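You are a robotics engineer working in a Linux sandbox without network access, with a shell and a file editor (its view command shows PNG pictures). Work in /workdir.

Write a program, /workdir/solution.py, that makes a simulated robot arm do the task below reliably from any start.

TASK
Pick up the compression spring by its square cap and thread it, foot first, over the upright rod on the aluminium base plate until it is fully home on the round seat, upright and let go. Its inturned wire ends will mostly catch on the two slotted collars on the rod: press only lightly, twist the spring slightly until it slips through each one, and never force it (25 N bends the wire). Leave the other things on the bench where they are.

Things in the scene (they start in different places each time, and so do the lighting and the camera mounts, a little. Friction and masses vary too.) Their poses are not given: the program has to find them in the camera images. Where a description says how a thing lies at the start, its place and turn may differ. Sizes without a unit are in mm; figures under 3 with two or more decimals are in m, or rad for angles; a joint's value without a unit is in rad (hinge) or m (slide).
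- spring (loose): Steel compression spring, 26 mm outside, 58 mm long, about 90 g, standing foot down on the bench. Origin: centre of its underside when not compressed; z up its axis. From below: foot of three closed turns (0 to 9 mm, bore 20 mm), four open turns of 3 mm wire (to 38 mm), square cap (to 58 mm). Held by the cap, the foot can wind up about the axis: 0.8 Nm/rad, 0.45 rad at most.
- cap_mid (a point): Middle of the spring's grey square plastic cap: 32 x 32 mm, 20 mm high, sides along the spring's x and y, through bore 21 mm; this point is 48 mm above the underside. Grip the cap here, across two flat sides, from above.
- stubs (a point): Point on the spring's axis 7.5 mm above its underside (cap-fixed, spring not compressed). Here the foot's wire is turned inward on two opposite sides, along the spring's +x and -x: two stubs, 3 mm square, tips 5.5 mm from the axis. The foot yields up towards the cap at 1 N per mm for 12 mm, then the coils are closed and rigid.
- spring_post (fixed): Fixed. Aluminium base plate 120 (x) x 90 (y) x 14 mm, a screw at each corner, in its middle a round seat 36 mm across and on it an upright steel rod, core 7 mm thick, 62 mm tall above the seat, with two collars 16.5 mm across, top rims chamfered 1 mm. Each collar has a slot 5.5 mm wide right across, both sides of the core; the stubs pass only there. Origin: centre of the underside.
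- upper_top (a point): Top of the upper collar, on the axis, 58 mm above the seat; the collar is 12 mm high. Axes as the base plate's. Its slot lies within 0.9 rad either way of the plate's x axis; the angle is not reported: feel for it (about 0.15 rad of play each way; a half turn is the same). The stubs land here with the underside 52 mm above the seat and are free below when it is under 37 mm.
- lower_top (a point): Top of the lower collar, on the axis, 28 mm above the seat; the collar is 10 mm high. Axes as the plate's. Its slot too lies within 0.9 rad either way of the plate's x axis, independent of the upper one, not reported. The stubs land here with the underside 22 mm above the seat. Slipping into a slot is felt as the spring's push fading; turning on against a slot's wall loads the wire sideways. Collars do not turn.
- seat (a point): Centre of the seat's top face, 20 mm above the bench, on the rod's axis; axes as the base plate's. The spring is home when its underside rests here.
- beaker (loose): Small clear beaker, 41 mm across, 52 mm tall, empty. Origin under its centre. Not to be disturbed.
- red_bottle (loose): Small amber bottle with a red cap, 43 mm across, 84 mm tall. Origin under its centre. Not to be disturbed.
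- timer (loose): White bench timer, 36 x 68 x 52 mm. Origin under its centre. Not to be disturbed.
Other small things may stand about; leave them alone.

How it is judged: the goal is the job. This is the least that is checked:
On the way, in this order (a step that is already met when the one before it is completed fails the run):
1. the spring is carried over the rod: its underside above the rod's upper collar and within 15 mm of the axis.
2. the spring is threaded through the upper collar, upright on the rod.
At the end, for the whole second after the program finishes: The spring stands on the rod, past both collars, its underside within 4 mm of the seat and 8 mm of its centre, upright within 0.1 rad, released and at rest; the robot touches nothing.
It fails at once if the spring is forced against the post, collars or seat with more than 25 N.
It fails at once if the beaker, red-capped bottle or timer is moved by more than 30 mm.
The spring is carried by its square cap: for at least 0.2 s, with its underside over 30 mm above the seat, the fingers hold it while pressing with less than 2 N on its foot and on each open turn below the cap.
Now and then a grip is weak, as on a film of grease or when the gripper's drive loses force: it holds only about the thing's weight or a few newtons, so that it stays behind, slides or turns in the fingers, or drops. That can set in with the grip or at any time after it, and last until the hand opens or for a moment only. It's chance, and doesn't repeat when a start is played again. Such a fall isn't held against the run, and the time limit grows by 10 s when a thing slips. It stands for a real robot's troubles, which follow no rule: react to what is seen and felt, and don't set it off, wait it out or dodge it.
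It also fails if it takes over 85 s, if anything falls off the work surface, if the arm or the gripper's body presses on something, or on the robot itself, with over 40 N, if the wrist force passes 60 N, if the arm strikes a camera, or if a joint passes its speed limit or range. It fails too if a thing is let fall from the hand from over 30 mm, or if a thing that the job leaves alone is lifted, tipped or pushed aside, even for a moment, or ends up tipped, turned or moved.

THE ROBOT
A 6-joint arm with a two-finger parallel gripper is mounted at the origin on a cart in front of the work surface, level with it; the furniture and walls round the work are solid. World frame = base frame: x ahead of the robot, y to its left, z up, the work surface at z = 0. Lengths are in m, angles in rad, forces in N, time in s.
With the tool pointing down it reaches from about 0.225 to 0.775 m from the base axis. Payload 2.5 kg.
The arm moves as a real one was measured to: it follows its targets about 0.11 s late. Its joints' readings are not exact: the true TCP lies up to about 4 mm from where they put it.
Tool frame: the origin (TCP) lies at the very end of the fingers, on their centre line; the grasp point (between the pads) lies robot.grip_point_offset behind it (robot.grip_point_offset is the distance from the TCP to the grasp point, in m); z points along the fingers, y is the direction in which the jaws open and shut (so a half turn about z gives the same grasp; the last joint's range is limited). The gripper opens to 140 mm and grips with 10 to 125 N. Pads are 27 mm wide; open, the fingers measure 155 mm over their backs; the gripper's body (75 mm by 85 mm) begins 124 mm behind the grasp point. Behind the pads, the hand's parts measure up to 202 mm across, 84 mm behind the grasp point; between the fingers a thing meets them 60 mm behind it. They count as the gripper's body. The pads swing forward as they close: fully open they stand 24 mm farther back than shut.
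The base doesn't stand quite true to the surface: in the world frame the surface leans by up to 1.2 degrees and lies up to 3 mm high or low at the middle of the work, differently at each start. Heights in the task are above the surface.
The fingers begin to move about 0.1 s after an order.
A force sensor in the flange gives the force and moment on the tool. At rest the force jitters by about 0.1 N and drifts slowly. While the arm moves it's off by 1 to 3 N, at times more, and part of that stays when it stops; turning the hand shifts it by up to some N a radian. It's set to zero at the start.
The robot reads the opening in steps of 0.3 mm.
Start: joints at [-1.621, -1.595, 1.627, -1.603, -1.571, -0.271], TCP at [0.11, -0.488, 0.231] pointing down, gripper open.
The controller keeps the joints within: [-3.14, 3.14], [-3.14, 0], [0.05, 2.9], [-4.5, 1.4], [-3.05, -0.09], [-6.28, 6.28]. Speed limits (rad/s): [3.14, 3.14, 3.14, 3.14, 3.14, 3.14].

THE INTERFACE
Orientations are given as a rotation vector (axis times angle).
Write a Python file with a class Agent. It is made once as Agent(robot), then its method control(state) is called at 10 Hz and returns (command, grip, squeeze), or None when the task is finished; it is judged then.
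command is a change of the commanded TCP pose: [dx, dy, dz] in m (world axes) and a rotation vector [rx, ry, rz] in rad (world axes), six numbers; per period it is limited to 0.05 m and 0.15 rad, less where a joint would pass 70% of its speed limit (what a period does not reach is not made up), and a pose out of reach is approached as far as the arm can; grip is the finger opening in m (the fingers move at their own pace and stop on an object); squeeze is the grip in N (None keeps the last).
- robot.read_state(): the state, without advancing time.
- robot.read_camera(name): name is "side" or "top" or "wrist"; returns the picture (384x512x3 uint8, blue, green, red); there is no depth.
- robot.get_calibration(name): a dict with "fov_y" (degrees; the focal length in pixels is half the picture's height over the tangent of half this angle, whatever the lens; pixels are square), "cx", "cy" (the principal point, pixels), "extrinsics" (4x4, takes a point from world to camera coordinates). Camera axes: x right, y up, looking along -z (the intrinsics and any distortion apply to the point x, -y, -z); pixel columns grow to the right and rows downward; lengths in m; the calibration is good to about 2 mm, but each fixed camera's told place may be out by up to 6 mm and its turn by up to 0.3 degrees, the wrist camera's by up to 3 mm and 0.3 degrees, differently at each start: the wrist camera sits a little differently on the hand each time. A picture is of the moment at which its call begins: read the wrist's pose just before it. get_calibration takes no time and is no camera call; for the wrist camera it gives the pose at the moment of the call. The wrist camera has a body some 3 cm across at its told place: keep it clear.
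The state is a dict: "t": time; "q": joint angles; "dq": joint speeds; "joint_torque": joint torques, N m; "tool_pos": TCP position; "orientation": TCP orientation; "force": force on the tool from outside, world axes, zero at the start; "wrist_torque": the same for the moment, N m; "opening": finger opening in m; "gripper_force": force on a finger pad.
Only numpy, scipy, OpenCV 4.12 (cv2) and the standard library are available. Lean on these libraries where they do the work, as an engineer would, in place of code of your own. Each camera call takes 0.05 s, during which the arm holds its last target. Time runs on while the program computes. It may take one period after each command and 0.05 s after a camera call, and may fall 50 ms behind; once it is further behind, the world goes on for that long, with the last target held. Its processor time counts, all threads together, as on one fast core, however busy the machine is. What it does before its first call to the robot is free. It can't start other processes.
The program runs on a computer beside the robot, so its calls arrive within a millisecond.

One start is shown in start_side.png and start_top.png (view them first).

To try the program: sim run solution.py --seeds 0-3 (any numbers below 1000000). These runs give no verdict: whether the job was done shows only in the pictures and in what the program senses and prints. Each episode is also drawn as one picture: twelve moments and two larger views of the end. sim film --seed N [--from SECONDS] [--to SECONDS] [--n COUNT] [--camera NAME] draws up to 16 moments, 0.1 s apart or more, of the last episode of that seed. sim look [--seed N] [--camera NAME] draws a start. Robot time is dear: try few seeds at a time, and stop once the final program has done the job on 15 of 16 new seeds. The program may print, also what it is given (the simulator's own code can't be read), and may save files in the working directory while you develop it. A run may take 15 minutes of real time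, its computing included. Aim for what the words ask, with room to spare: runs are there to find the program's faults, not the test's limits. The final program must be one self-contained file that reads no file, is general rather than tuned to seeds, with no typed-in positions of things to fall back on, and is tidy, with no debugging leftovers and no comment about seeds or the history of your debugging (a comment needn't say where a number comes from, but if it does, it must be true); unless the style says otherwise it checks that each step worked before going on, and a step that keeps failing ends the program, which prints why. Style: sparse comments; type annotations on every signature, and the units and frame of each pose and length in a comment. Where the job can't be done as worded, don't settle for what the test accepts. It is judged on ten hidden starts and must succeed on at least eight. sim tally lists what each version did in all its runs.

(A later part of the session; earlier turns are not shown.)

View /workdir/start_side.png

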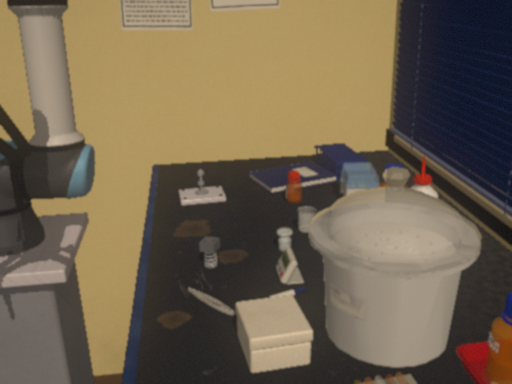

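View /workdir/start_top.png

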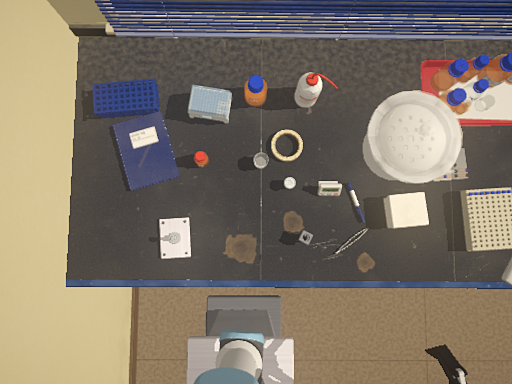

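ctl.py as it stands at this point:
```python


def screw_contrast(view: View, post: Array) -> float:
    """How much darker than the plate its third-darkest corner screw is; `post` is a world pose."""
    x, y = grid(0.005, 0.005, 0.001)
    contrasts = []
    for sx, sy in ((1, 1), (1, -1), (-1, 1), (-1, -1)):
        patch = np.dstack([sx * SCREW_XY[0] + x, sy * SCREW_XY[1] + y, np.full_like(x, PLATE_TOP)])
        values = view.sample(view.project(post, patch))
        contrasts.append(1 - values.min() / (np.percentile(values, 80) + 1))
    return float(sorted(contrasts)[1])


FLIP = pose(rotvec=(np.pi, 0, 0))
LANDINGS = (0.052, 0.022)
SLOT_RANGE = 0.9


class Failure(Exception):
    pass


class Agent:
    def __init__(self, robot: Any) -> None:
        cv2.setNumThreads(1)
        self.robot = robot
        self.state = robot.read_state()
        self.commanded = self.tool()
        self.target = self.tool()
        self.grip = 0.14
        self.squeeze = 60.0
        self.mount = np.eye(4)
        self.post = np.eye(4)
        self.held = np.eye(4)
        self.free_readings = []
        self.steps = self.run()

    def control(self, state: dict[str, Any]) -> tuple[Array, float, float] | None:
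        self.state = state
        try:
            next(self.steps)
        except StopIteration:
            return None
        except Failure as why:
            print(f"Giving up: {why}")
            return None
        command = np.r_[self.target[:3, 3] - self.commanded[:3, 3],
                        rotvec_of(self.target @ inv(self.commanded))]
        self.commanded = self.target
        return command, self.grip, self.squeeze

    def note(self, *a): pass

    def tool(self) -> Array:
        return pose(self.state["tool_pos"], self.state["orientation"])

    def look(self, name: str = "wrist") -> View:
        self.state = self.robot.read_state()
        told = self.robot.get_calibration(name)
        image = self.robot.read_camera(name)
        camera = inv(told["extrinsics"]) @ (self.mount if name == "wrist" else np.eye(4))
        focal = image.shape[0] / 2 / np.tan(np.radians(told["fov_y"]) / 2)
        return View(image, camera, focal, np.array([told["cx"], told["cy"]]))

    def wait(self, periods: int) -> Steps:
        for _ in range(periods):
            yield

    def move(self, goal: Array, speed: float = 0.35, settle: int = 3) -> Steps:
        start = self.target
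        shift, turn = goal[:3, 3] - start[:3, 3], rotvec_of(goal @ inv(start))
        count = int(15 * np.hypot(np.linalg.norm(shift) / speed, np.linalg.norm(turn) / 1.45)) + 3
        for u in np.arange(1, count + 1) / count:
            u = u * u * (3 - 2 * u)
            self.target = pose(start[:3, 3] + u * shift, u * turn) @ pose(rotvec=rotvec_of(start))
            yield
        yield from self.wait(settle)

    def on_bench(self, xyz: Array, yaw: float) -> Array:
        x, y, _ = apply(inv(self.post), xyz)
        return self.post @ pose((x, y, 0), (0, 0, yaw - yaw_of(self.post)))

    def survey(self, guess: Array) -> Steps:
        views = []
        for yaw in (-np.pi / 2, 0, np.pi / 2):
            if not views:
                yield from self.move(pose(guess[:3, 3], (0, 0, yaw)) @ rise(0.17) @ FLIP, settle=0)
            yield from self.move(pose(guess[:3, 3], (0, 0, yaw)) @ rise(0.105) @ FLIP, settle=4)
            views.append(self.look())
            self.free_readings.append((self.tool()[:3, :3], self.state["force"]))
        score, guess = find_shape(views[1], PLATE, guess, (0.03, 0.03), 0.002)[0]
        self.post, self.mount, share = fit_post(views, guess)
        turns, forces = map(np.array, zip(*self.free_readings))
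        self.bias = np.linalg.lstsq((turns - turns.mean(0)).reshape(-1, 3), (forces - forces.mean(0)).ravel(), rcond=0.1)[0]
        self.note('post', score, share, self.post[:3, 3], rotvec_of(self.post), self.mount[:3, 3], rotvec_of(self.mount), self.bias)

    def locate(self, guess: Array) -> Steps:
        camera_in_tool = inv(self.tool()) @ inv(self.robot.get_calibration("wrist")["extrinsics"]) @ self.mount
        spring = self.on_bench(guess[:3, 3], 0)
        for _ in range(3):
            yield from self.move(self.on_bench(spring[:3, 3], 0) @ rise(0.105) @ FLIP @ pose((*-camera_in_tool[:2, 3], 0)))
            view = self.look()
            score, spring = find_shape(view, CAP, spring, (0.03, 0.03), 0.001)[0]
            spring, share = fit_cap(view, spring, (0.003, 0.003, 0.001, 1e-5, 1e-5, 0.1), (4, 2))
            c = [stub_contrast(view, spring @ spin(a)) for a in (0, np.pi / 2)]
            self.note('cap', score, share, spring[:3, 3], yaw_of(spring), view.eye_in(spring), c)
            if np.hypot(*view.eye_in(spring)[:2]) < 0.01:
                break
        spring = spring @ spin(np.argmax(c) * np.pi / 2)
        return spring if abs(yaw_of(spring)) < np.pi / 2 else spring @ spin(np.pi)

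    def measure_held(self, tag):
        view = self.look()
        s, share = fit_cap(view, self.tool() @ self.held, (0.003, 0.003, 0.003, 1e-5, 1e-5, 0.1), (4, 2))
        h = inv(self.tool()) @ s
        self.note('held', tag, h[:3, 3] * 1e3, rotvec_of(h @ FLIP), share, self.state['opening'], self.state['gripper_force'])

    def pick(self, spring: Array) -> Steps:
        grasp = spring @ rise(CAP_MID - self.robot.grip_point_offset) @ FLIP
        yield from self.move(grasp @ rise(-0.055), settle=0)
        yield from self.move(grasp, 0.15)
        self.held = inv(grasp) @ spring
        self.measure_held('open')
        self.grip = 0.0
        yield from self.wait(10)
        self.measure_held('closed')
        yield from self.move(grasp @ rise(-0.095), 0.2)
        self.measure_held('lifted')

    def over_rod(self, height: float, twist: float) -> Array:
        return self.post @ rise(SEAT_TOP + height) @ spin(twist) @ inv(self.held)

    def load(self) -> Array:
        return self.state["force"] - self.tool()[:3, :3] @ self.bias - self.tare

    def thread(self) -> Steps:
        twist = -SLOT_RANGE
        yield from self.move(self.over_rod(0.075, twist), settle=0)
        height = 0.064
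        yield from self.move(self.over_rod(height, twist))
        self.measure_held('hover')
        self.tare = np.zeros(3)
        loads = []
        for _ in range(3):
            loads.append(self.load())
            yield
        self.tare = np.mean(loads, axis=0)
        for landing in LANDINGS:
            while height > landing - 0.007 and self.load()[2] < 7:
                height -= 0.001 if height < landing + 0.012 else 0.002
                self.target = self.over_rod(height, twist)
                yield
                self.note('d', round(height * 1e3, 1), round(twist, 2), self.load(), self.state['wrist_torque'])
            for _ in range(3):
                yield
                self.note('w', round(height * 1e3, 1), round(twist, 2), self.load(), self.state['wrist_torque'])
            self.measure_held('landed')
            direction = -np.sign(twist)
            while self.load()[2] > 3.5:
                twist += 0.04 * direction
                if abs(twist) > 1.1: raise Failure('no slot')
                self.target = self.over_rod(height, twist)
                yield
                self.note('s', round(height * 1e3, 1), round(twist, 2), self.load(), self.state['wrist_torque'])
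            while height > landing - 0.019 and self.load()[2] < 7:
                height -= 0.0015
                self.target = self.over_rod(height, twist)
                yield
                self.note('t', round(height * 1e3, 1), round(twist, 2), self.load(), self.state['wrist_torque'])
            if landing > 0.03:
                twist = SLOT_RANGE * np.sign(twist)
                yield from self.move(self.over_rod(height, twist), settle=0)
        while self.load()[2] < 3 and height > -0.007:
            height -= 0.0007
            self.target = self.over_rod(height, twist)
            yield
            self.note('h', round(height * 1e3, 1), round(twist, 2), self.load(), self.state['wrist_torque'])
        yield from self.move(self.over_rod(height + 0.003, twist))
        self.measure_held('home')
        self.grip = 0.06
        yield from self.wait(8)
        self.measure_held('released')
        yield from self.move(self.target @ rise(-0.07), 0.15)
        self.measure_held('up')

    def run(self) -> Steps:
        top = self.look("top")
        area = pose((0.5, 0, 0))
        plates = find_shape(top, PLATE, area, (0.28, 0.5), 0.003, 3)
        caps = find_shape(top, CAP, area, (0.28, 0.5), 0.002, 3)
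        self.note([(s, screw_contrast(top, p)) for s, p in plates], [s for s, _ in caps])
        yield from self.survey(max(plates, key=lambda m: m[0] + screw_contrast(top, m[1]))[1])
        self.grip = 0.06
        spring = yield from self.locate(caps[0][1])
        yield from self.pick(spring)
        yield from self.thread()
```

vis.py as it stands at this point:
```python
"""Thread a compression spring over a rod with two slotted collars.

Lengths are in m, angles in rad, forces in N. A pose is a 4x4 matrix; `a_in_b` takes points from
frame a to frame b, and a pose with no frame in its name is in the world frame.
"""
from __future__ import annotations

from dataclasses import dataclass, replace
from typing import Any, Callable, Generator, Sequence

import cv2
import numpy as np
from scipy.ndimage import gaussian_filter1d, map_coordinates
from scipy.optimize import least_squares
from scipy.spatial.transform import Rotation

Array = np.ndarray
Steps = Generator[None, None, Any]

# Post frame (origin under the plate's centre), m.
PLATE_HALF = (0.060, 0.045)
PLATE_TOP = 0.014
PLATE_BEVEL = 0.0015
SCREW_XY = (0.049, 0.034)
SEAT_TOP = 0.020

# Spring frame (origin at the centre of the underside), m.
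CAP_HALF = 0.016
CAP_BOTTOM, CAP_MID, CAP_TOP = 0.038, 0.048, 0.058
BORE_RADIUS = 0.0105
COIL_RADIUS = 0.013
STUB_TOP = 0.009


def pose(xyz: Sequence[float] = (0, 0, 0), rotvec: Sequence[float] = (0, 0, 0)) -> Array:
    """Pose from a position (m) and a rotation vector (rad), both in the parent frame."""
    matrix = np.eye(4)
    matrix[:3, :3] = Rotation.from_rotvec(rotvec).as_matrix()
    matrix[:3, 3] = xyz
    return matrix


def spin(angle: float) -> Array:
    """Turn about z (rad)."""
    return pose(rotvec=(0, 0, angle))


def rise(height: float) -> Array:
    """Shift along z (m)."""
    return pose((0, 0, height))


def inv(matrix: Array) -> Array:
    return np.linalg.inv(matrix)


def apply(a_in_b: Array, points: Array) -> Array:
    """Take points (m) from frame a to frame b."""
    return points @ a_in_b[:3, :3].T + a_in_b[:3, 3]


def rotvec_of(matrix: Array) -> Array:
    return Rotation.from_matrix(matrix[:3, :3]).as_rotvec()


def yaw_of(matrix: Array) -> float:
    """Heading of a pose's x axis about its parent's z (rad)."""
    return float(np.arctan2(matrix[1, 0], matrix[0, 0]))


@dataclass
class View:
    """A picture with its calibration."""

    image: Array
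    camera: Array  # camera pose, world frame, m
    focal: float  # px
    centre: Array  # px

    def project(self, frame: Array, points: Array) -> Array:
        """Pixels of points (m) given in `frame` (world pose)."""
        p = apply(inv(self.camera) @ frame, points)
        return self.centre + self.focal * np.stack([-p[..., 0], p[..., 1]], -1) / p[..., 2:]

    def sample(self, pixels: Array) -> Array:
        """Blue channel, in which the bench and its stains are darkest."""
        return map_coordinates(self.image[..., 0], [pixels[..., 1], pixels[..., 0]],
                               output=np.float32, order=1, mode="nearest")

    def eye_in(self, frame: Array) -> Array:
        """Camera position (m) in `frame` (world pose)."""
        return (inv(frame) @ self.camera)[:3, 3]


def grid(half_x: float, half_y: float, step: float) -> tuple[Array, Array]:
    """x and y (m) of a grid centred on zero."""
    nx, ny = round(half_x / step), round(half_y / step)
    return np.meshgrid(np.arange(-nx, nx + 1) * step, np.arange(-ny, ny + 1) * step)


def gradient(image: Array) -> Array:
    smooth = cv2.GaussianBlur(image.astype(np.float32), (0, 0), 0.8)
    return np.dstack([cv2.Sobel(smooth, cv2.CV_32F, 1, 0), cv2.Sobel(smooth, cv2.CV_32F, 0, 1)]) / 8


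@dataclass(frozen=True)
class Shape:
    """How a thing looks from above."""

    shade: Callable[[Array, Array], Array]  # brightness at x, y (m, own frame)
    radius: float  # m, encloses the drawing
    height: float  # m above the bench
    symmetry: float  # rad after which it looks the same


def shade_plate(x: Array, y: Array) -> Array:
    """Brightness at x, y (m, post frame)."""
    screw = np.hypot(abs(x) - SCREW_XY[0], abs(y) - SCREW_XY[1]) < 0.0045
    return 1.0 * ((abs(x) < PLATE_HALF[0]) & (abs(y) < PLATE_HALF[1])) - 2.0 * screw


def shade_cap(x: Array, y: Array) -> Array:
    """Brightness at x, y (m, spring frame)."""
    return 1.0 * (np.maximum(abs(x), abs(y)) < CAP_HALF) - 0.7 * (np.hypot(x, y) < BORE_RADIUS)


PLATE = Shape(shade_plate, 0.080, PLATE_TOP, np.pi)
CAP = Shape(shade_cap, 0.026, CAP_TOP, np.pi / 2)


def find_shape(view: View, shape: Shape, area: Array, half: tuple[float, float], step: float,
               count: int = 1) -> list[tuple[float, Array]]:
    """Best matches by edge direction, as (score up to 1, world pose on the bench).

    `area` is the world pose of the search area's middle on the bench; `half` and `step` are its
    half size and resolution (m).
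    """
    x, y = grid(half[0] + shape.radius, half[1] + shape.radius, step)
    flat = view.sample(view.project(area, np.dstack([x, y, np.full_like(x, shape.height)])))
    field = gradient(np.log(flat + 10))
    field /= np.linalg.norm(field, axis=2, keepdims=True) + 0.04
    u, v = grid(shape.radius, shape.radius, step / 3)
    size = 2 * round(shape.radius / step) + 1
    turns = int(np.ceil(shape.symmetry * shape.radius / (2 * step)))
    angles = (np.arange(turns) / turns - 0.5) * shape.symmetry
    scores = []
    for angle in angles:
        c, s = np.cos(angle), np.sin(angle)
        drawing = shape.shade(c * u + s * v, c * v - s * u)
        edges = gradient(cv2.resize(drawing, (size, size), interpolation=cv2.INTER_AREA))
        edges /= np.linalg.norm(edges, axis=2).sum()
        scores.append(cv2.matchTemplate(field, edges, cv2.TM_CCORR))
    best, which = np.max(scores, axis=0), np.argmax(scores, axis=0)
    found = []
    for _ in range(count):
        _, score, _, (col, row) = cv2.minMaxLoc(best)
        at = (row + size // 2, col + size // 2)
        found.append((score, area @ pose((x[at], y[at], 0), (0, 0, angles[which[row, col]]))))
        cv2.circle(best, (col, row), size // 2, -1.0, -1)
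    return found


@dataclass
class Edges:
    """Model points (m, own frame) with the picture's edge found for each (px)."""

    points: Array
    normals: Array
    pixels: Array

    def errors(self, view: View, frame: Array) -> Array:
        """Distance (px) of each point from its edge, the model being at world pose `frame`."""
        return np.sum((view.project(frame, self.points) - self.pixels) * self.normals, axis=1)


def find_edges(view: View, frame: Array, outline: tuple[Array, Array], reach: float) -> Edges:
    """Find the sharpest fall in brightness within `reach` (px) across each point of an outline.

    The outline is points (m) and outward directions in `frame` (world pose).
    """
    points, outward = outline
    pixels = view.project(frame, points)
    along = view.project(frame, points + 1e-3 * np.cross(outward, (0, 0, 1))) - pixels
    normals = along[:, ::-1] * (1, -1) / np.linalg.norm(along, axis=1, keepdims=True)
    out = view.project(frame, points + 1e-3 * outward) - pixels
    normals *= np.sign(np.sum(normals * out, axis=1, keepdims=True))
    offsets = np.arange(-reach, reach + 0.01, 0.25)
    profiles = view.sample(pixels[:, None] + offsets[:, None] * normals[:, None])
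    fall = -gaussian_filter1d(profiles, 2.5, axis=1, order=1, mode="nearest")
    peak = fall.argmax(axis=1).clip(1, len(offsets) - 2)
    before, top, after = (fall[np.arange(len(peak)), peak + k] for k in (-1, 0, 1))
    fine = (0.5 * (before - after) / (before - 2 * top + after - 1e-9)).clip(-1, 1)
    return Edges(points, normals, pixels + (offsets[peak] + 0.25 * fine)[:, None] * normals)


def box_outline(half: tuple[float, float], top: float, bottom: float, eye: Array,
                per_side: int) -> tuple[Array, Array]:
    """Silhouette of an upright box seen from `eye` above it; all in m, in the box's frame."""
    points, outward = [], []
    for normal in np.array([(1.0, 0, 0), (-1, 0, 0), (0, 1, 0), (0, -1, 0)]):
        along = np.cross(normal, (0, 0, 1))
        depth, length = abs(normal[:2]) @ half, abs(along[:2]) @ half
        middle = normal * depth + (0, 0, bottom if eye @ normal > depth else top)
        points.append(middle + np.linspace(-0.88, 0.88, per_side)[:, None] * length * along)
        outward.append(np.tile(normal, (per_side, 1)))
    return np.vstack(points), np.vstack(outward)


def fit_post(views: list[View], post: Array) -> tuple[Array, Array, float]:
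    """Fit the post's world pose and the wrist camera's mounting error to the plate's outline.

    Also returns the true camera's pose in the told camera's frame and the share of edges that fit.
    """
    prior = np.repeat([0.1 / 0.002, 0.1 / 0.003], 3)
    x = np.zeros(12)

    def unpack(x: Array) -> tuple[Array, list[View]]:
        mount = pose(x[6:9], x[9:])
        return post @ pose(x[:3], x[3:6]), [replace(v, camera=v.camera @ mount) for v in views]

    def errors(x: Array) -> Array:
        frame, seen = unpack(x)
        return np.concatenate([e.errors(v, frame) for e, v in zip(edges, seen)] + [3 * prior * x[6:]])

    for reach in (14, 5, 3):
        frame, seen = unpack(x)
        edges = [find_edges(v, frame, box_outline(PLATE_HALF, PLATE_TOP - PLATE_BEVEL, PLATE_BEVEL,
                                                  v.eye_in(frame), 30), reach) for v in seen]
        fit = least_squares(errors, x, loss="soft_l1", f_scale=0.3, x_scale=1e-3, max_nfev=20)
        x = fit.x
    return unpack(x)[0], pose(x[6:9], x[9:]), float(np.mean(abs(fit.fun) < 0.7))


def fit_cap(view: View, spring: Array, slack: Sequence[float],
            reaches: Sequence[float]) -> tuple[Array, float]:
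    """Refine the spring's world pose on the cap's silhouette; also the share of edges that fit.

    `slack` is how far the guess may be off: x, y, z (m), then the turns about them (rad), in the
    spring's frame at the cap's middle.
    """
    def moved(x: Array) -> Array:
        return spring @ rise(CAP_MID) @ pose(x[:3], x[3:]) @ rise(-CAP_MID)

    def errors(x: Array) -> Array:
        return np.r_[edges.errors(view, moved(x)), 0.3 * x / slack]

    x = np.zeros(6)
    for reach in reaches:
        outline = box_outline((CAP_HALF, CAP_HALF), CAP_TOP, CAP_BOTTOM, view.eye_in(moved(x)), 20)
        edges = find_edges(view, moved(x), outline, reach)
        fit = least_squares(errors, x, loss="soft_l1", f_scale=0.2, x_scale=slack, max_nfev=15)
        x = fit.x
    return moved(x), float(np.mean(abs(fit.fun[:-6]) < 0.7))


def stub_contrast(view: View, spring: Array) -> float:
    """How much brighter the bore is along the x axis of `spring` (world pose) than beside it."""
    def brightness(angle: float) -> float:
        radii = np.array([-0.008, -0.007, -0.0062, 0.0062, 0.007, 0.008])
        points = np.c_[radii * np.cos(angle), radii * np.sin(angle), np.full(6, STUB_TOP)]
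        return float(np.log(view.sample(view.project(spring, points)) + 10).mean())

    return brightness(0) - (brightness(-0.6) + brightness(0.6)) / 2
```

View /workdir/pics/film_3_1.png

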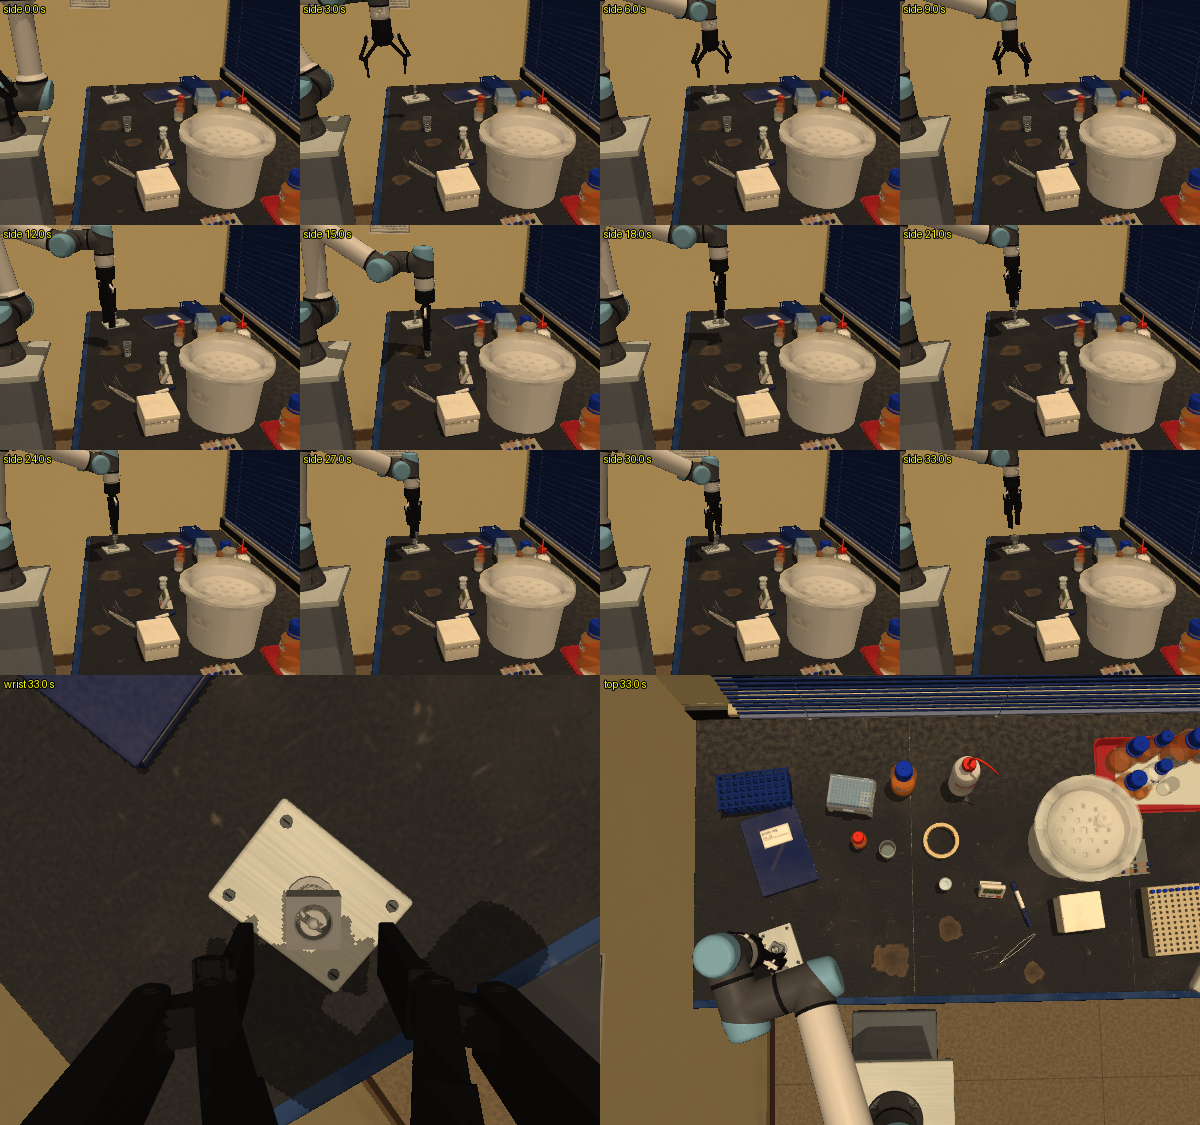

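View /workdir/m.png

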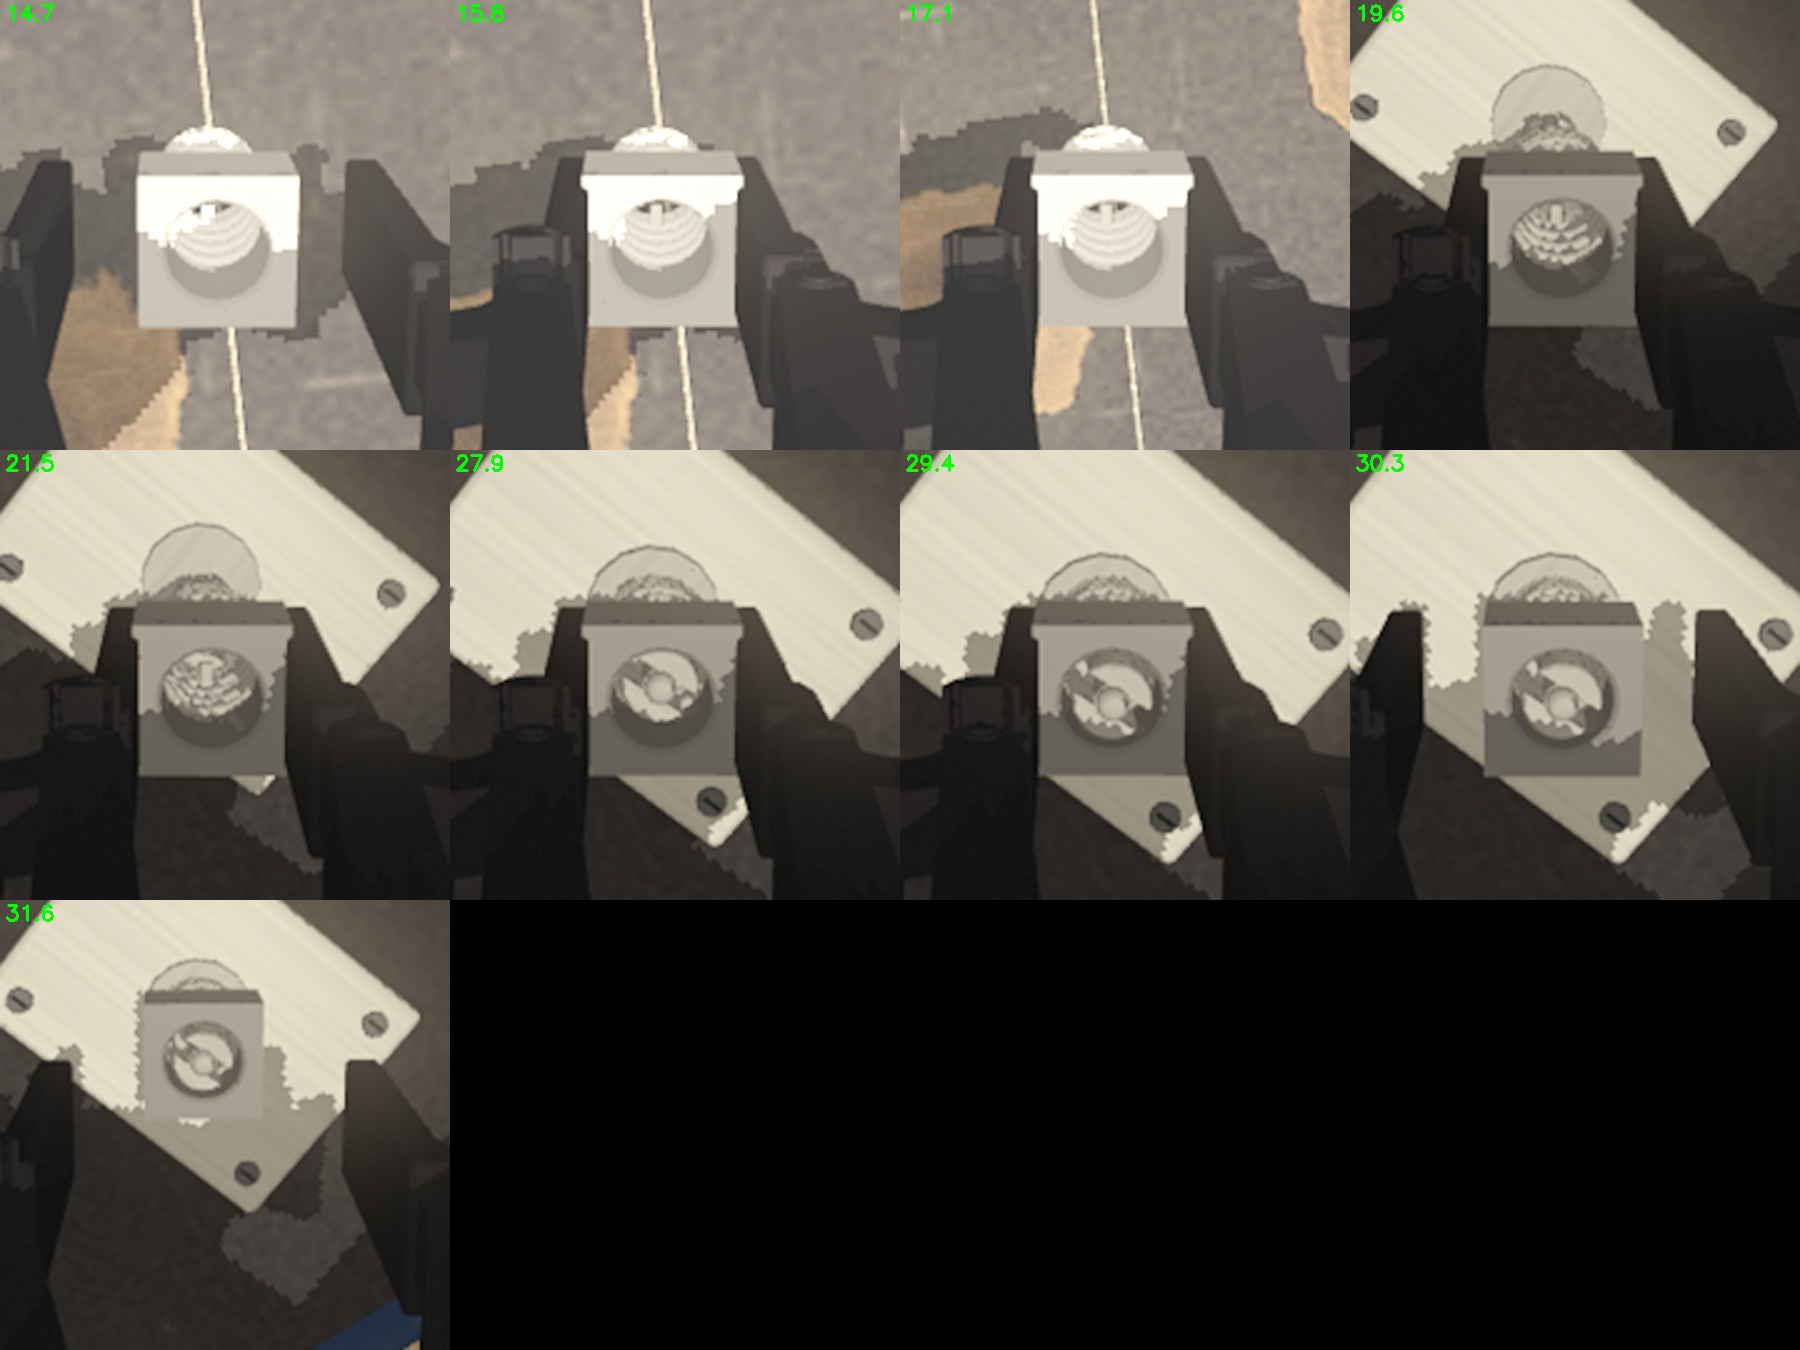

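```bash
cd /workdir; cat >> vis.py <<'E'


def cap_slide(view: View, spring: Array, low: float, high: float) -> tuple[float, float]:
    """How far along its axis (m, from `low` to `high`) the cap lies from world pose `spring`.

    Also returns a score up to 1. The camera must be on the spring's +x side. Only edges that the
    pads leave free are used, in short pieces, as light and background decide their contrast.
    """
    across = np.linspace(-0.012, 0.012, 24)
    angles = np.linspace(0, 2 * np.pi, 48, endpoint=False)
    lines = [np.c_[np.full(24, x), across, np.full(24, z)]
             for x, z in ((CAP_HALF, CAP_BOTTOM), (CAP_HALF, CAP_TOP), (-CAP_HALF, CAP_TOP))]
    rim = np.c_[BORE_RADIUS * np.cos(angles), BORE_RADIUS * np.sin(angles), np.full(48, CAP_TOP)]
    slides = np.arange(low, high, 0.0003)
    pixels = view.project(spring, np.vstack(lines + [rim]) + slides[:, None, None] * (0, 0, 1))
    pixels = pixels.reshape(len(slides), -1, 8, 2)
    along = np.gradient(pixels, axis=2)
    normals = along[..., ::-1] * (1, -1) / np.linalg.norm(along, axis=3, keepdims=True)
    field = gradient(np.log(view.image[..., 0] + np.float32(10)))
    slopes = cv2.remap(field, pixels.reshape(len(slides), -1, 2).astype(np.float32), None,
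                       cv2.INTER_LINEAR).reshape(pixels.shape)
    strength = np.sum(slopes * normals, axis=3) / (np.linalg.norm(slopes, axis=3) + 0.04)
    scores = abs(strength.mean(axis=2)).mean(axis=1)
    return float(slides[scores.argmax()]), float(scores.max())
E
cat > t2.py <<'E'
from vis import *
import pickle,time,sys
V,L=pickle.load(open(f'd/run{sys.argv[1]}.pkl','rb'))
for st,n,im,cam,f,c,held,post in V[5:]:
    v=View(im,cam,f,c);s=pose(st['tool_pos'],st['orientation'])@held
    t=time.time();a=cap_slide(v,s,-.08,.03);t=time.time()-t
    print('%.1f %.1f %.2f'%(st['t'],a[0]*1e3,a[1]),'alt %.2f %.2f'%(cap_slide(v,s,a[0]+.004,a[0]+.05)[1],cap_slide(v,s,a[0]-.05,a[0]-.004)[1]),'%.3f'%t)
E
python3 t2.py 0
```

```text
14.7 -4.7 0.52 alt 0.28 0.32 0.020
15.8 -5.0 0.55 alt 0.25 0.35 0.014
17.1 -5.0 0.52 alt 0.27 0.33 0.013
19.6 -4.7 0.65 alt 0.24 0.38 0.016
21.5 -5.3 0.63 alt 0.33 0.40 0.012
27.9 -5.6 0.58 alt 0.33 0.40 0.013
29.4 -5.6 0.64 alt 0.34 0.38 0.014
30.3 -4.7 0.68 alt 0.30 0.39 0.015
31.6 -75.5 0.63 alt 0.57 0.48 0.012
```

```bash
cd /workdir; python3 - <<'E'
s=open('ctl.py').read()
open('vis.py','a').write(s[:s.index('\n\nFLIP')])
E
cat > ctl.py <<'E'


FLIP = pose(rotvec=(np.pi, 0, 0))  # tool pointing down, in an upright frame
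FLANGE_TO_FOOT = 0.27  # m, lever of a sideways force on the foot
FOOT_STIFFNESS = 1000.0  # N/m
PRESS = 6.0  # N on a collar while feeling for its slot
FORCE_LIMIT = 16.0  # N

# Heights of the spring's underside above the seat, m.
CARRY, HOVER, UPPER, LOWER = 0.078, 0.068, 0.052, 0.022

VIEW_HEIGHT = 0.105  # m, TCP above the bench
OPEN, AJAR = 0.060, 0.046  # m between the pads
SEEN = 0.42  # least score of cap_slide
SLIP = 0.003  # m along the spring's axis


class Failure(Exception):
    """The job cannot go on."""


class Retry(Exception):
    """The spring must be found and gripped again."""


class Slid(Retry):
    """The spring has moved in the fingers but is still between them."""


class Agent:
    def __init__(self, robot: Any) -> None:
        cv2.setNumThreads(1)
        self.robot = robot
        self.state = robot.read_state()
        self.commanded = self.target = self.tool()  # TCP, world frame, m
        self.grip = 0.14  # m
        self.mount = np.eye(4)  # true wrist camera in its told frame, m
        self.post = np.eye(4)  # world frame, m
        self.held = np.eye(4)  # spring in the tool frame, m
        self.holding = False
        self.next_look = 0.0  # s
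        self.idle_wrench = np.zeros((3, 6))  # force sensor's reading as harmonics of the hand's yaw
        self.steps = self.run()

    def control(self, state: dict[str, Any]) -> tuple[Array, float, float] | None:
        self.state = state
        try:
            next(self.steps)
        except StopIteration:
            return None
        except Failure as why:
            print(f"Giving up: {why}")
            return None
        command = np.r_[self.target[:3, 3] - self.commanded[:3, 3],
                        rotvec_of(self.target @ inv(self.commanded))]
        self.commanded = self.target
        return command, self.grip, SQUEEZE

    def note(self, *a): pass

    # Sensing

    def tool(self) -> Array:
        """Measured TCP pose (world frame, m)."""
        return pose(self.state["tool_pos"], self.state["orientation"])

    def harmonics(self) -> Array:
        yaw = yaw_of(self.tool())
        return np.array([1, np.cos(yaw), np.sin(yaw)])

    def wrench(self) -> Array:
        """Contact force (N) and moment (N m) on the tool, world axes."""
        reading = np.r_[self.state["force"], self.state["wrist_torque"]]
        return reading - self.harmonics() @ self.idle_wrench

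    def mean_wrench(self, periods: int) -> Steps:
        readings = []
        for _ in range(periods):
            yield from self.wait(1)
            readings.append(self.wrench())
        return np.mean(readings, axis=0)

    def camera(self, name: str = "wrist") -> Array:
        """Camera pose (world frame, m)."""
        told = inv(self.robot.get_calibration(name)["extrinsics"])
        return told @ self.mount if name == "wrist" else told

    def look(self, name: str = "wrist") -> View:
        self.state = self.robot.read_state()
        told, camera = self.robot.get_calibration(name), self.camera(name)
        image = self.robot.read_camera(name)
        focal = image.shape[0] / 2 / np.tan(np.radians(told["fov_y"]) / 2)
        return View(image, camera, focal, np.array([told["cx"], told["cy"]]))

    def check_grip(self) -> None:
        if self.state["opening"] < 0.022:
            raise Retry("the spring has left the fingers")
        if self.state["t"] < self.next_look:
            return
        self.next_look = self.state["t"] + 0.33
        view = self.look()
        slide, score = cap_slide(view, self.tool() @ self.held, -0.030, 0.020)
        self.note('  watch', slide * 1e3, score, self.state['opening'], self.state['gripper_force'])
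        if abs(slide) > SLIP and score > SEEN:
            self.held = self.held @ rise(slide)
            raise Slid(f"the spring slid {slide * 1e3:.0f} mm in the fingers")

    # Moving

    def wait(self, periods: int) -> Steps:
        for _ in range(periods):
            yield
            if self.holding:
                self.check_grip()

    def move(self, goal: Array, speed: float = 0.35, settle: int = 3, guarded: bool = False) -> Steps:
        """Take the TCP straight to `goal` (world frame, m) at up to `speed` (m/s)."""
        start, push = self.target, self.state["force"][2]
        shift, turn = goal[:3, 3] - start[:3, 3], rotvec_of(goal @ inv(start))
        count = int(15 * np.hypot(np.linalg.norm(shift) / speed, np.linalg.norm(turn) / 1.45)) + 3
        for step in range(1, count + settle + 1):
            u = min(step / count, 1)
            u = u * u * (3 - 2 * u)
            self.target = pose(start[:3, 3] + u * shift, u * turn) @ pose(rotvec=rotvec_of(start))
            yield from self.wait(1)
            if guarded and self.state["force"][2] - push > 10:
                self.target = self.tool()
                raise Retry("the hand met something on its way down")

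    def on_bench(self, xyz: Array, yaw: float) -> Array:
        """World pose on the bench's surface under `xyz` (world frame, m)."""
        x, y, _ = apply(inv(self.post), xyz)
        return self.post @ pose((x, y, 0), (0, 0, yaw - yaw_of(self.post)))

    def on_rod(self, height: float, twist: float) -> Array:
        """World pose of the spring `height` (m) above the seat, `twist` from the plate's x axis."""
        return self.post @ rise(SEAT_TOP + height) @ spin(twist)

    def spring_on_seat(self) -> Array:
        """The held spring's target pose in the seat's frame (m)."""
        return inv(self.on_rod(0, 0)) @ self.target @ self.held

    # Finding things

    def survey(self, guess: Array) -> Steps:
        """Turn the hand over the plate (`guess`: world pose) to place the post and calibrate."""
        poses = [pose(guess[:3, 3], (0, 0, yaw)) @ rise(VIEW_HEIGHT) @ FLIP
                 for yaw in (-np.pi / 2, 0, np.pi / 2)]
        yield from self.move(poses[0] @ rise(-0.05), settle=0)
        views, harmonics, wrenches = [], [], []
        for goal in poses:
            yield from self.move(goal, settle=2)
            wrenches.append((yield from self.mean_wrench(2)))
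            harmonics.append(self.harmonics())
            views.append(self.look())
        self.idle_wrench = np.linalg.solve(harmonics, wrenches)
        _, guess = find_shape(views[1], PLATE, guess, (0.03, 0.03), 0.002)[0]
        self.post, self.mount, share = fit_post(views, guess)
        self.note('post', share, self.post[:3, 3], rotvec_of(self.post), self.mount[:3, 3], rotvec_of(self.mount))
        if share < 0.7:
            raise Failure("the base plate does not fit the wrist camera's pictures")

    def look_down(self, xyz: Array, height: float) -> Steps:
        """Take a picture from straight above `xyz` (world frame, m), the TCP `height` (m) up."""
        x, y, _ = (inv(self.tool()) @ self.camera())[:3, 3]
        yield from self.move(self.on_bench(xyz, 0) @ rise(height) @ FLIP @ pose((-x, -y, 0)))
        return self.look()

    def locate_standing(self, guess: Array) -> Steps:
        """World pose of a spring standing near `guess` (world pose), x along its stubs, or None."""
        for _ in range(2):
            view = yield from self.look_down(guess[:3, 3], VIEW_HEIGHT)
            score, guess = find_shape(view, CAP, self.on_bench(guess[:3, 3], 0), (0.03, 0.03), 0.001)[0]
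            fitted, share = fit_cap(view, guess)
            guess = self.on_bench(fitted[:3, 3], yaw_of(fitted))
            self.note('cap', score, share, fitted[:3, 3], guess[2, 3], yaw_of(guess), view.eye_in(guess), [stub_contrast(view, guess @ spin(a)) for a in (0, np.pi / 2)])
            if score < 0.4 or share < 0.6:
                return None
            if np.hypot(*view.eye_in(guess)[:2]) < 0.012:
                break
        spring = max(guess, guess @ spin(np.pi / 2), key=lambda s: stub_contrast(view, s))
        return spring if abs(yaw_of(spring)) < np.pi / 2 else spring @ spin(np.pi)

    def locate_on_rod(self) -> Steps:
        """Look from above; the height (m) of the spring's underside above the seat, or None."""
        twist = yaw_of(inv(self.post) @ self.target)
        yield from self.move(self.on_rod(VIEW_HEIGHT, twist) @ FLIP, 0.2)
        height, score = cap_slide(self.look(), self.on_rod(0, twist), -0.010, UPPER + 0.010)
        self.note('on rod', height, score)
        return height if score > SEEN else None

    # Handling the spring

    def grasp(self, spring: Array) -> Steps:
        """Grip the cap of an upright spring (world pose) from the open hand's present height."""
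        goal = spring @ rise(CAP_MID - self.robot.grip_point_offset) @ FLIP
        clearance = max((inv(goal) @ self.target)[2, 3], -0.05)
        yield from self.move(goal @ rise(clearance), settle=0)
        yield from self.move(goal, 0.12, guarded=True)
        yield from self.close()
        view = self.look()
        slide, score = cap_slide(view, spring, -0.010, 0.010)
        self.note('grasp', slide * 1e3, score, self.state['opening'], self.state['gripper_force'])
        self.held = inv(goal) @ spring @ rise(slide)
        self.holding = True

    def close(self) -> Steps:
        self.grip = 0.0
        yield from self.wait(3)
        for _ in range(15):
            before = self.state["opening"]
            yield from self.wait(1)
            if before - self.state["opening"] < 0.0004 and before < AJAR - 0.005:
                break
        if not 0.025 < self.state["opening"] < 0.035:
            raise Retry("the fingers did not close on the cap's flats")

    def release(self, opening: float) -> Steps:
        """Open the fingers to `opening` (m)."""
        self.holding, self.grip = False, opening
        for _ in range(20):
            yield
            if self.state["opening"] > opening - 0.002:
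                return
        raise Failure("the fingers do not open")

    def carry(self, spring: Array) -> Steps:
        """Bring the spring from where it stood (world pose) to just above the rod."""
        twist = SLOT_RANGE * np.sign(yaw_of(inv(self.post) @ spring))
        try:
            yield from self.move(spring @ rise(SEAT_TOP + CARRY) @ inv(self.held), 0.2, settle=0)
            yield from self.move(self.on_rod(CARRY, twist) @ inv(self.held), settle=0)
            yield from self.move(self.on_rod(HOVER, twist) @ inv(self.held), settle=2)
            self.idle_wrench[0] += yield from self.mean_wrench(3)
        except Slid:
            self.holding = False
            height = (inv(spring) @ self.target @ self.held)[2, 3]
            if np.linalg.norm((inv(spring) @ self.target)[:2, 3]) > 0.005:
                yield from self.move(self.target @ rise(min(height - SEAT_TOP - CARRY, 0)), settle=0)
                yield from self.move(spring @ rise(SEAT_TOP + CARRY) @ inv(self.held), settle=0)
            yield from self.move(spring @ rise(-0.001) @ inv(self.held), 0.15, guarded=True)
            raise

    def nudge(self, down: float = 0.0, turn: float = 0.0, aside: float = 0.0) -> Steps:
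        """One period's move on the rod: `down` and `aside` (m) along the spring's -z and y, and a
        `turn` about its axis. The spring also gives way to sideways contact."""
        wrench = self.wrench()
        sideways = np.array([-wrench[4], wrench[3], 0]) / FLANGE_TO_FOOT
        size = np.linalg.norm(sideways)
        self.note('n', self.spring_on_seat()[:3, 3] * 1e3, yaw_of(self.spring_on_seat()), wrench[:3], sideways[:2], wrench[5])
        if np.hypot(size, wrench[2]) > FORCE_LIMIT:
            yield from self.move(self.target @ rise(-0.008))
            raise Failure("the spring jams on the rod")
        give = sideways / max(size, 1e-6) * np.clip(1e-4 * (size - 1), 0, 3e-4)
        step = pose((0, aside, -down), (0, 0, turn))
        self.target = pose(give) @ self.target @ self.held @ step @ inv(self.held)
        yield from self.wait(1)

    def land(self) -> Steps:
        """Lower the spring until it presses lightly; its underside's height above the seat (m)."""
        while self.spring_on_seat()[2, 3] > -0.015:
            if self.wrench()[2] < PRESS / 2:
                yield from self.nudge(down=0.0015)
                continue
            yield from self.nudge()
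            push = (yield from self.mean_wrench(2))[2]
            if push > PRESS / 2:
                height = self.spring_on_seat()[2, 3] + push / FOOT_STIFFNESS
                yield from self.nudge(down=(PRESS - push) / FOOT_STIFFNESS)
                self.note('landed', height * 1e3, push)
                return height
        raise Retry("the spring did not come to rest on the seat")

    def sweep(self, end: float) -> Steps:
        """Twist towards `end` (rad from the plate's x axis); True once the spring's push fades."""
        left = end - yaw_of(self.spring_on_seat())
        step = np.copysign(0.04, left)
        for _ in range(int(left / step)):
            yield from self.nudge(turn=step)
            if self.wrench()[2] < PRESS / 2:
                yield from self.nudge()
                if self.wrench()[2] < PRESS / 2:
                    yield from self.nudge(turn=step / 2)
                    return True
            if -self.wrench()[5] * np.sign(step) > WALL_MOMENT:
                break
        return False

    def find_slot(self) -> Steps:
        """Sweep both ways; then again a little off centre; last, through a full half turn."""
        side = np.sign(yaw_of(self.spring_on_seat()))
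        reach = SLOT_RANGE + 0.05
        for end, aside in ((reach, 0), (-reach, 0), (reach, 0.0008), (-reach, -0.0016),
                           (np.pi - reach, 0.0008)):
            yield from self.nudge(aside=aside)
            if (yield from self.sweep(side * end)):
                return
        raise Failure("no slot found in the collar")

    def thread(self) -> Steps:
        """Work the held spring down through the collars until it stands on the seat."""
        try:
            for _ in range(6):
                height = yield from self.land()
                if height < LOWER / 3:
                    yield from self.nudge(down=-(PRESS - 1) / FOOT_STIFFNESS)
                    yield from self.wait(2)
                    return
                yield from self.find_slot()
        except Slid:
            self.holding = False
            height = self.spring_on_seat()[2, 3]
            rest = max(h for h in (UPPER, LOWER, 0) if h < height + 0.010 or h == 0)
            yield from self.move(self.target @ rise(height - rest), 0.04)
            raise
        raise Failure("the spring keeps catching on the rod")

    def run(self) -> Steps:
        top = self.look("top")
        plates = find_shape(top, PLATE, REACH_MIDDLE, REACH_HALF, 0.003, 3)
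        caps = find_shape(top, CAP, REACH_MIDDLE, REACH_HALF, 0.002, 3)
        self.note([(s, screw_contrast(top, p)) for s, p in plates], [s for s, _ in caps])
        yield from self.survey(max(plates, key=lambda m: m[0] + screw_contrast(top, m[1]))[1])
        self.grip = OPEN
        for _, guess in caps:
            spring = yield from self.locate_standing(guess)
            if spring is not None:
                break
        else:
            raise Failure("the spring is not to be seen")
        for _ in range(4):
            try:
                yield from self.grasp(spring)
                if not self.over_rod():
                    yield from self.carry(spring)
                yield from self.thread()
            except Retry as why:
                print(f"Trying again: {why}")
                self.note('RETRY', why)
            yield from self.release(OPEN)
            height = (yield from self.locate_on_rod()) if self.over_rod() else None
            if height is None:
                spring = yield from self.recover()
            elif height < LOWER / 3:
                print("The spring is home.")
                return
            else:
                spring = self.on_rod(min((UPPER, LOWER), key=lambda h: abs(h - height)), yaw_of(inv(self.post) @ self.target))
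        raise Failure("the spring keeps slipping")

    def over_rod(self) -> bool:
        return bool(np.hypot(*(inv(self.post) @ self.target)[:2, 3]) < 0.015)

    def recover(self) -> Steps:
        here = self.target[:3, 3]
        yield from self.move(self.on_bench(here, yaw_of(self.target)) @ rise(0.13) @ FLIP, settle=0)
        view = yield from self.look_down(here, 0.25)
        score, guess = find_shape(view, CAP, self.on_bench(here, 0), (0.15, 0.2), 0.002)[0]
        self.note('search', score, guess[:3, 3])
        spring = yield from self.locate_standing(guess)
        if spring is None: raise Failure('lost')
        return spring

SQUEEZE = 60.0
SLOT_RANGE = 0.9
WALL_MOMENT = 0.08
REACH_MIDDLE, REACH_HALF = pose((0.5, 0, 0)), (0.28, 0.5)
E
python3 - <<'E'
s=open('vis.py').read()
a=s.index('def fit_cap');b=s.index('def stub_contrast')
s=s[:a]+'''def fit_cap(view: View, spring: Array) -> tuple[Array, float]:
    """Refine a standing spring's world pose on its cap; also the share of edges that fit."""
    def moved(x: Array) -> Array:
        return spring @ pose(x[:3], (0, 0, x[3]))

    def errors(x: Array) -> Array:
        return edges.errors(view, moved(x))

    x = np.zeros(4)
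    for reach in (4, 2):
        outline = box_outline((CAP_HALF, CAP_HALF), CAP_TOP, CAP_BOTTOM, view.eye_in(moved(x)), 20)
        edges = find_edges(view, moved(x), outline, reach)
        fit = least_squares(errors, x, loss="soft_l1", f_scale=0.2, x_scale="jac", max_nfev=15)
        x = fit.x
    return moved(x), float(np.mean(abs(fit.fun) < 0.7))


'''+s[b:]
open('vis.py','w').write(s)
E
cat vis.py ctl.py tail.py > dev.py; sim run dev.py --seeds 2-5; for k in 1 2 3 4; do echo; grep -v ' n \[\|watch' d/run$k.txt; done
```

```text
seed 2: ran (39.93 s, 0.53 s of it while the program computed)
  peaks (forces smoothed over 0.04 s; joint_speed as a share of its limit): {'wrist_N': 4.45, 'joint_speed': 0.39}
  printed:
    The spring is home.
    log 4
seed 3: ran (40.79 s, 0.64 s of it while the program computed)
  peaks (forces smoothed over 0.04 s; joint_speed as a share of its limit): {'wrist_N': 5.22, 'joint_speed': 0.41}
  printed:
    The spring is home.
    log 1
seed 4: ran (37.53 s, 0.53 s of it while the program computed)
  peaks (forces smoothed over 0.04 s; joint_speed as a share of its limit): {'wrist_N': 5.13, 'joint_speed': 0.39}
  printed:
    The spring is home.
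    log 2
seed 5: ran (39.99 s, 0.59 s of it while the program computed)
  peaks (forces smoothed over 0.04 s; joint_speed as a share of its limit): {'wrist_N': 5.21, 'joint_speed': 0.39}
  printed:
    The spring is home.
    log 3
seed 2 drawn, picture: /workdir/pics/film_7_2.png
seed 3 drawn, picture: /workdir/pics/film_7_3.png
seed 4 drawn, picture: /workdir/pics/film_7_4.png
seed 5 drawn, picture: /workdir/pics/film_7_5.png
4 run

0.0 [(0.6418291926383972, 0.6393605470657349), (0.40962517261505127, 0.023611783981323242), (0.2897203862667084, 0.018968045711517334)] [0.8135473728179932, 0.5108652710914612, 0.4680819511413574]
9.4 post 0.984 [ 0.5257  0.0761 -0.0055] [ 0.012  -0.0092  0.0622] [0.     0.0033 0.0004] [-0.0107  0.0001  0.0001]
12.4 cap 0.757 0.938 [ 0.421  -0.2162 -0.0049] -0.010 0.431 [-0.0033 -0.0048  0.328 ] [0.003045797348022461, 0.714414119720459]
15.6 grasp -3.100 0.387 0.030 61.814
21.9 landed 48.842 4.842
29.0 landed 18.765 4.418
37.7 landed -2.528 5.705
39.4 on rod -0.001 0.466

0.0 [(0.6730310916900635, 0.6459855437278748), (0.40463805198669434, 0.020293891429901123), (0.3183543086051941, 0.017871439456939697)] [0.7904818654060364, 0.5026261806488037, 0.4796491861343384]
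9.5 post 0.989 [ 0.4991  0.1267 -0.004 ] [ 0.0036  0.0192 -0.2859] [ 0.0017 -0.0008 -0.0002] [0.0005 0.0056 0.0008]
12.3 cap 0.724 1.000 [ 0.4324 -0.1783  0.0037] -0.005 -0.422 [-0.0049  0.0003  0.3283] [0.6525490283966064, -0.041136741638183594]
14.8 grasp 3.800 0.555 0.030 59.898
21.0 landed 54.129 5.630
28.9 landed 23.636 5.509
34.4 landed 2.033 3.899
36.2 on rod 0.001 0.586

0.0 [(0.6477981805801392, 0.6129387021064758), (0.4638335406780243, 0.019933640956878662), (0.40935710072517395, 0.02153545618057251)] [0.8083066940307617, 0.515617311000824, 0.5025255680084229]
9.5 post 0.989 [ 0.6053  0.0432 -0.0064] [ 0.0204  0.0087 -0.1482] [0.001  0.0005 0.0001] [-0.0083  0.0065  0.0008]
12.1 cap 0.758 1.000 [ 0.5086 -0.0891 -0.0015] -0.008 -0.406 [-0.0002 -0.001   0.3283] [-0.12248802185058594, 0.8283693790435791]
15.2 grasp -1.600 0.606 0.030 60.365
20.9 landed 51.015 5.515
28.7 landed 20.884 4.369
36.9 landed -0.941 5.173
38.6 on rod 0.000 0.758

0.0 [(0.6598147749900818, 0.6031296253204346), (0.4386974573135376, 0.019478559494018555), (0.39677736163139343, 0.026850521564483643)] [0.7828818559646606, 0.5246709585189819, 0.4741019308567047]
9.7 post 0.997 [ 0.4739  0.1933 -0.0039] [ 0.0113  0.0022 -0.2844] [0.0018 0.0027 0.0004] [-0.002   0.0089  0.0009]
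12.3 cap 0.726 1.000 [ 0.5226 -0.0465 -0.0015] -0.007 -0.108 [0.0051 0.003  0.3281] [-0.009046554565429688, 0.8203535079956055]
15.8 grasp -1.000 0.588 0.030 60.759
21.8 landed 52.631 4.131
25.9 landed 50.287 3.656
29.1 landed 20.774 4.986
36.8 landed -1.447 4.779
38.6 on rod -0.000 0.674
```

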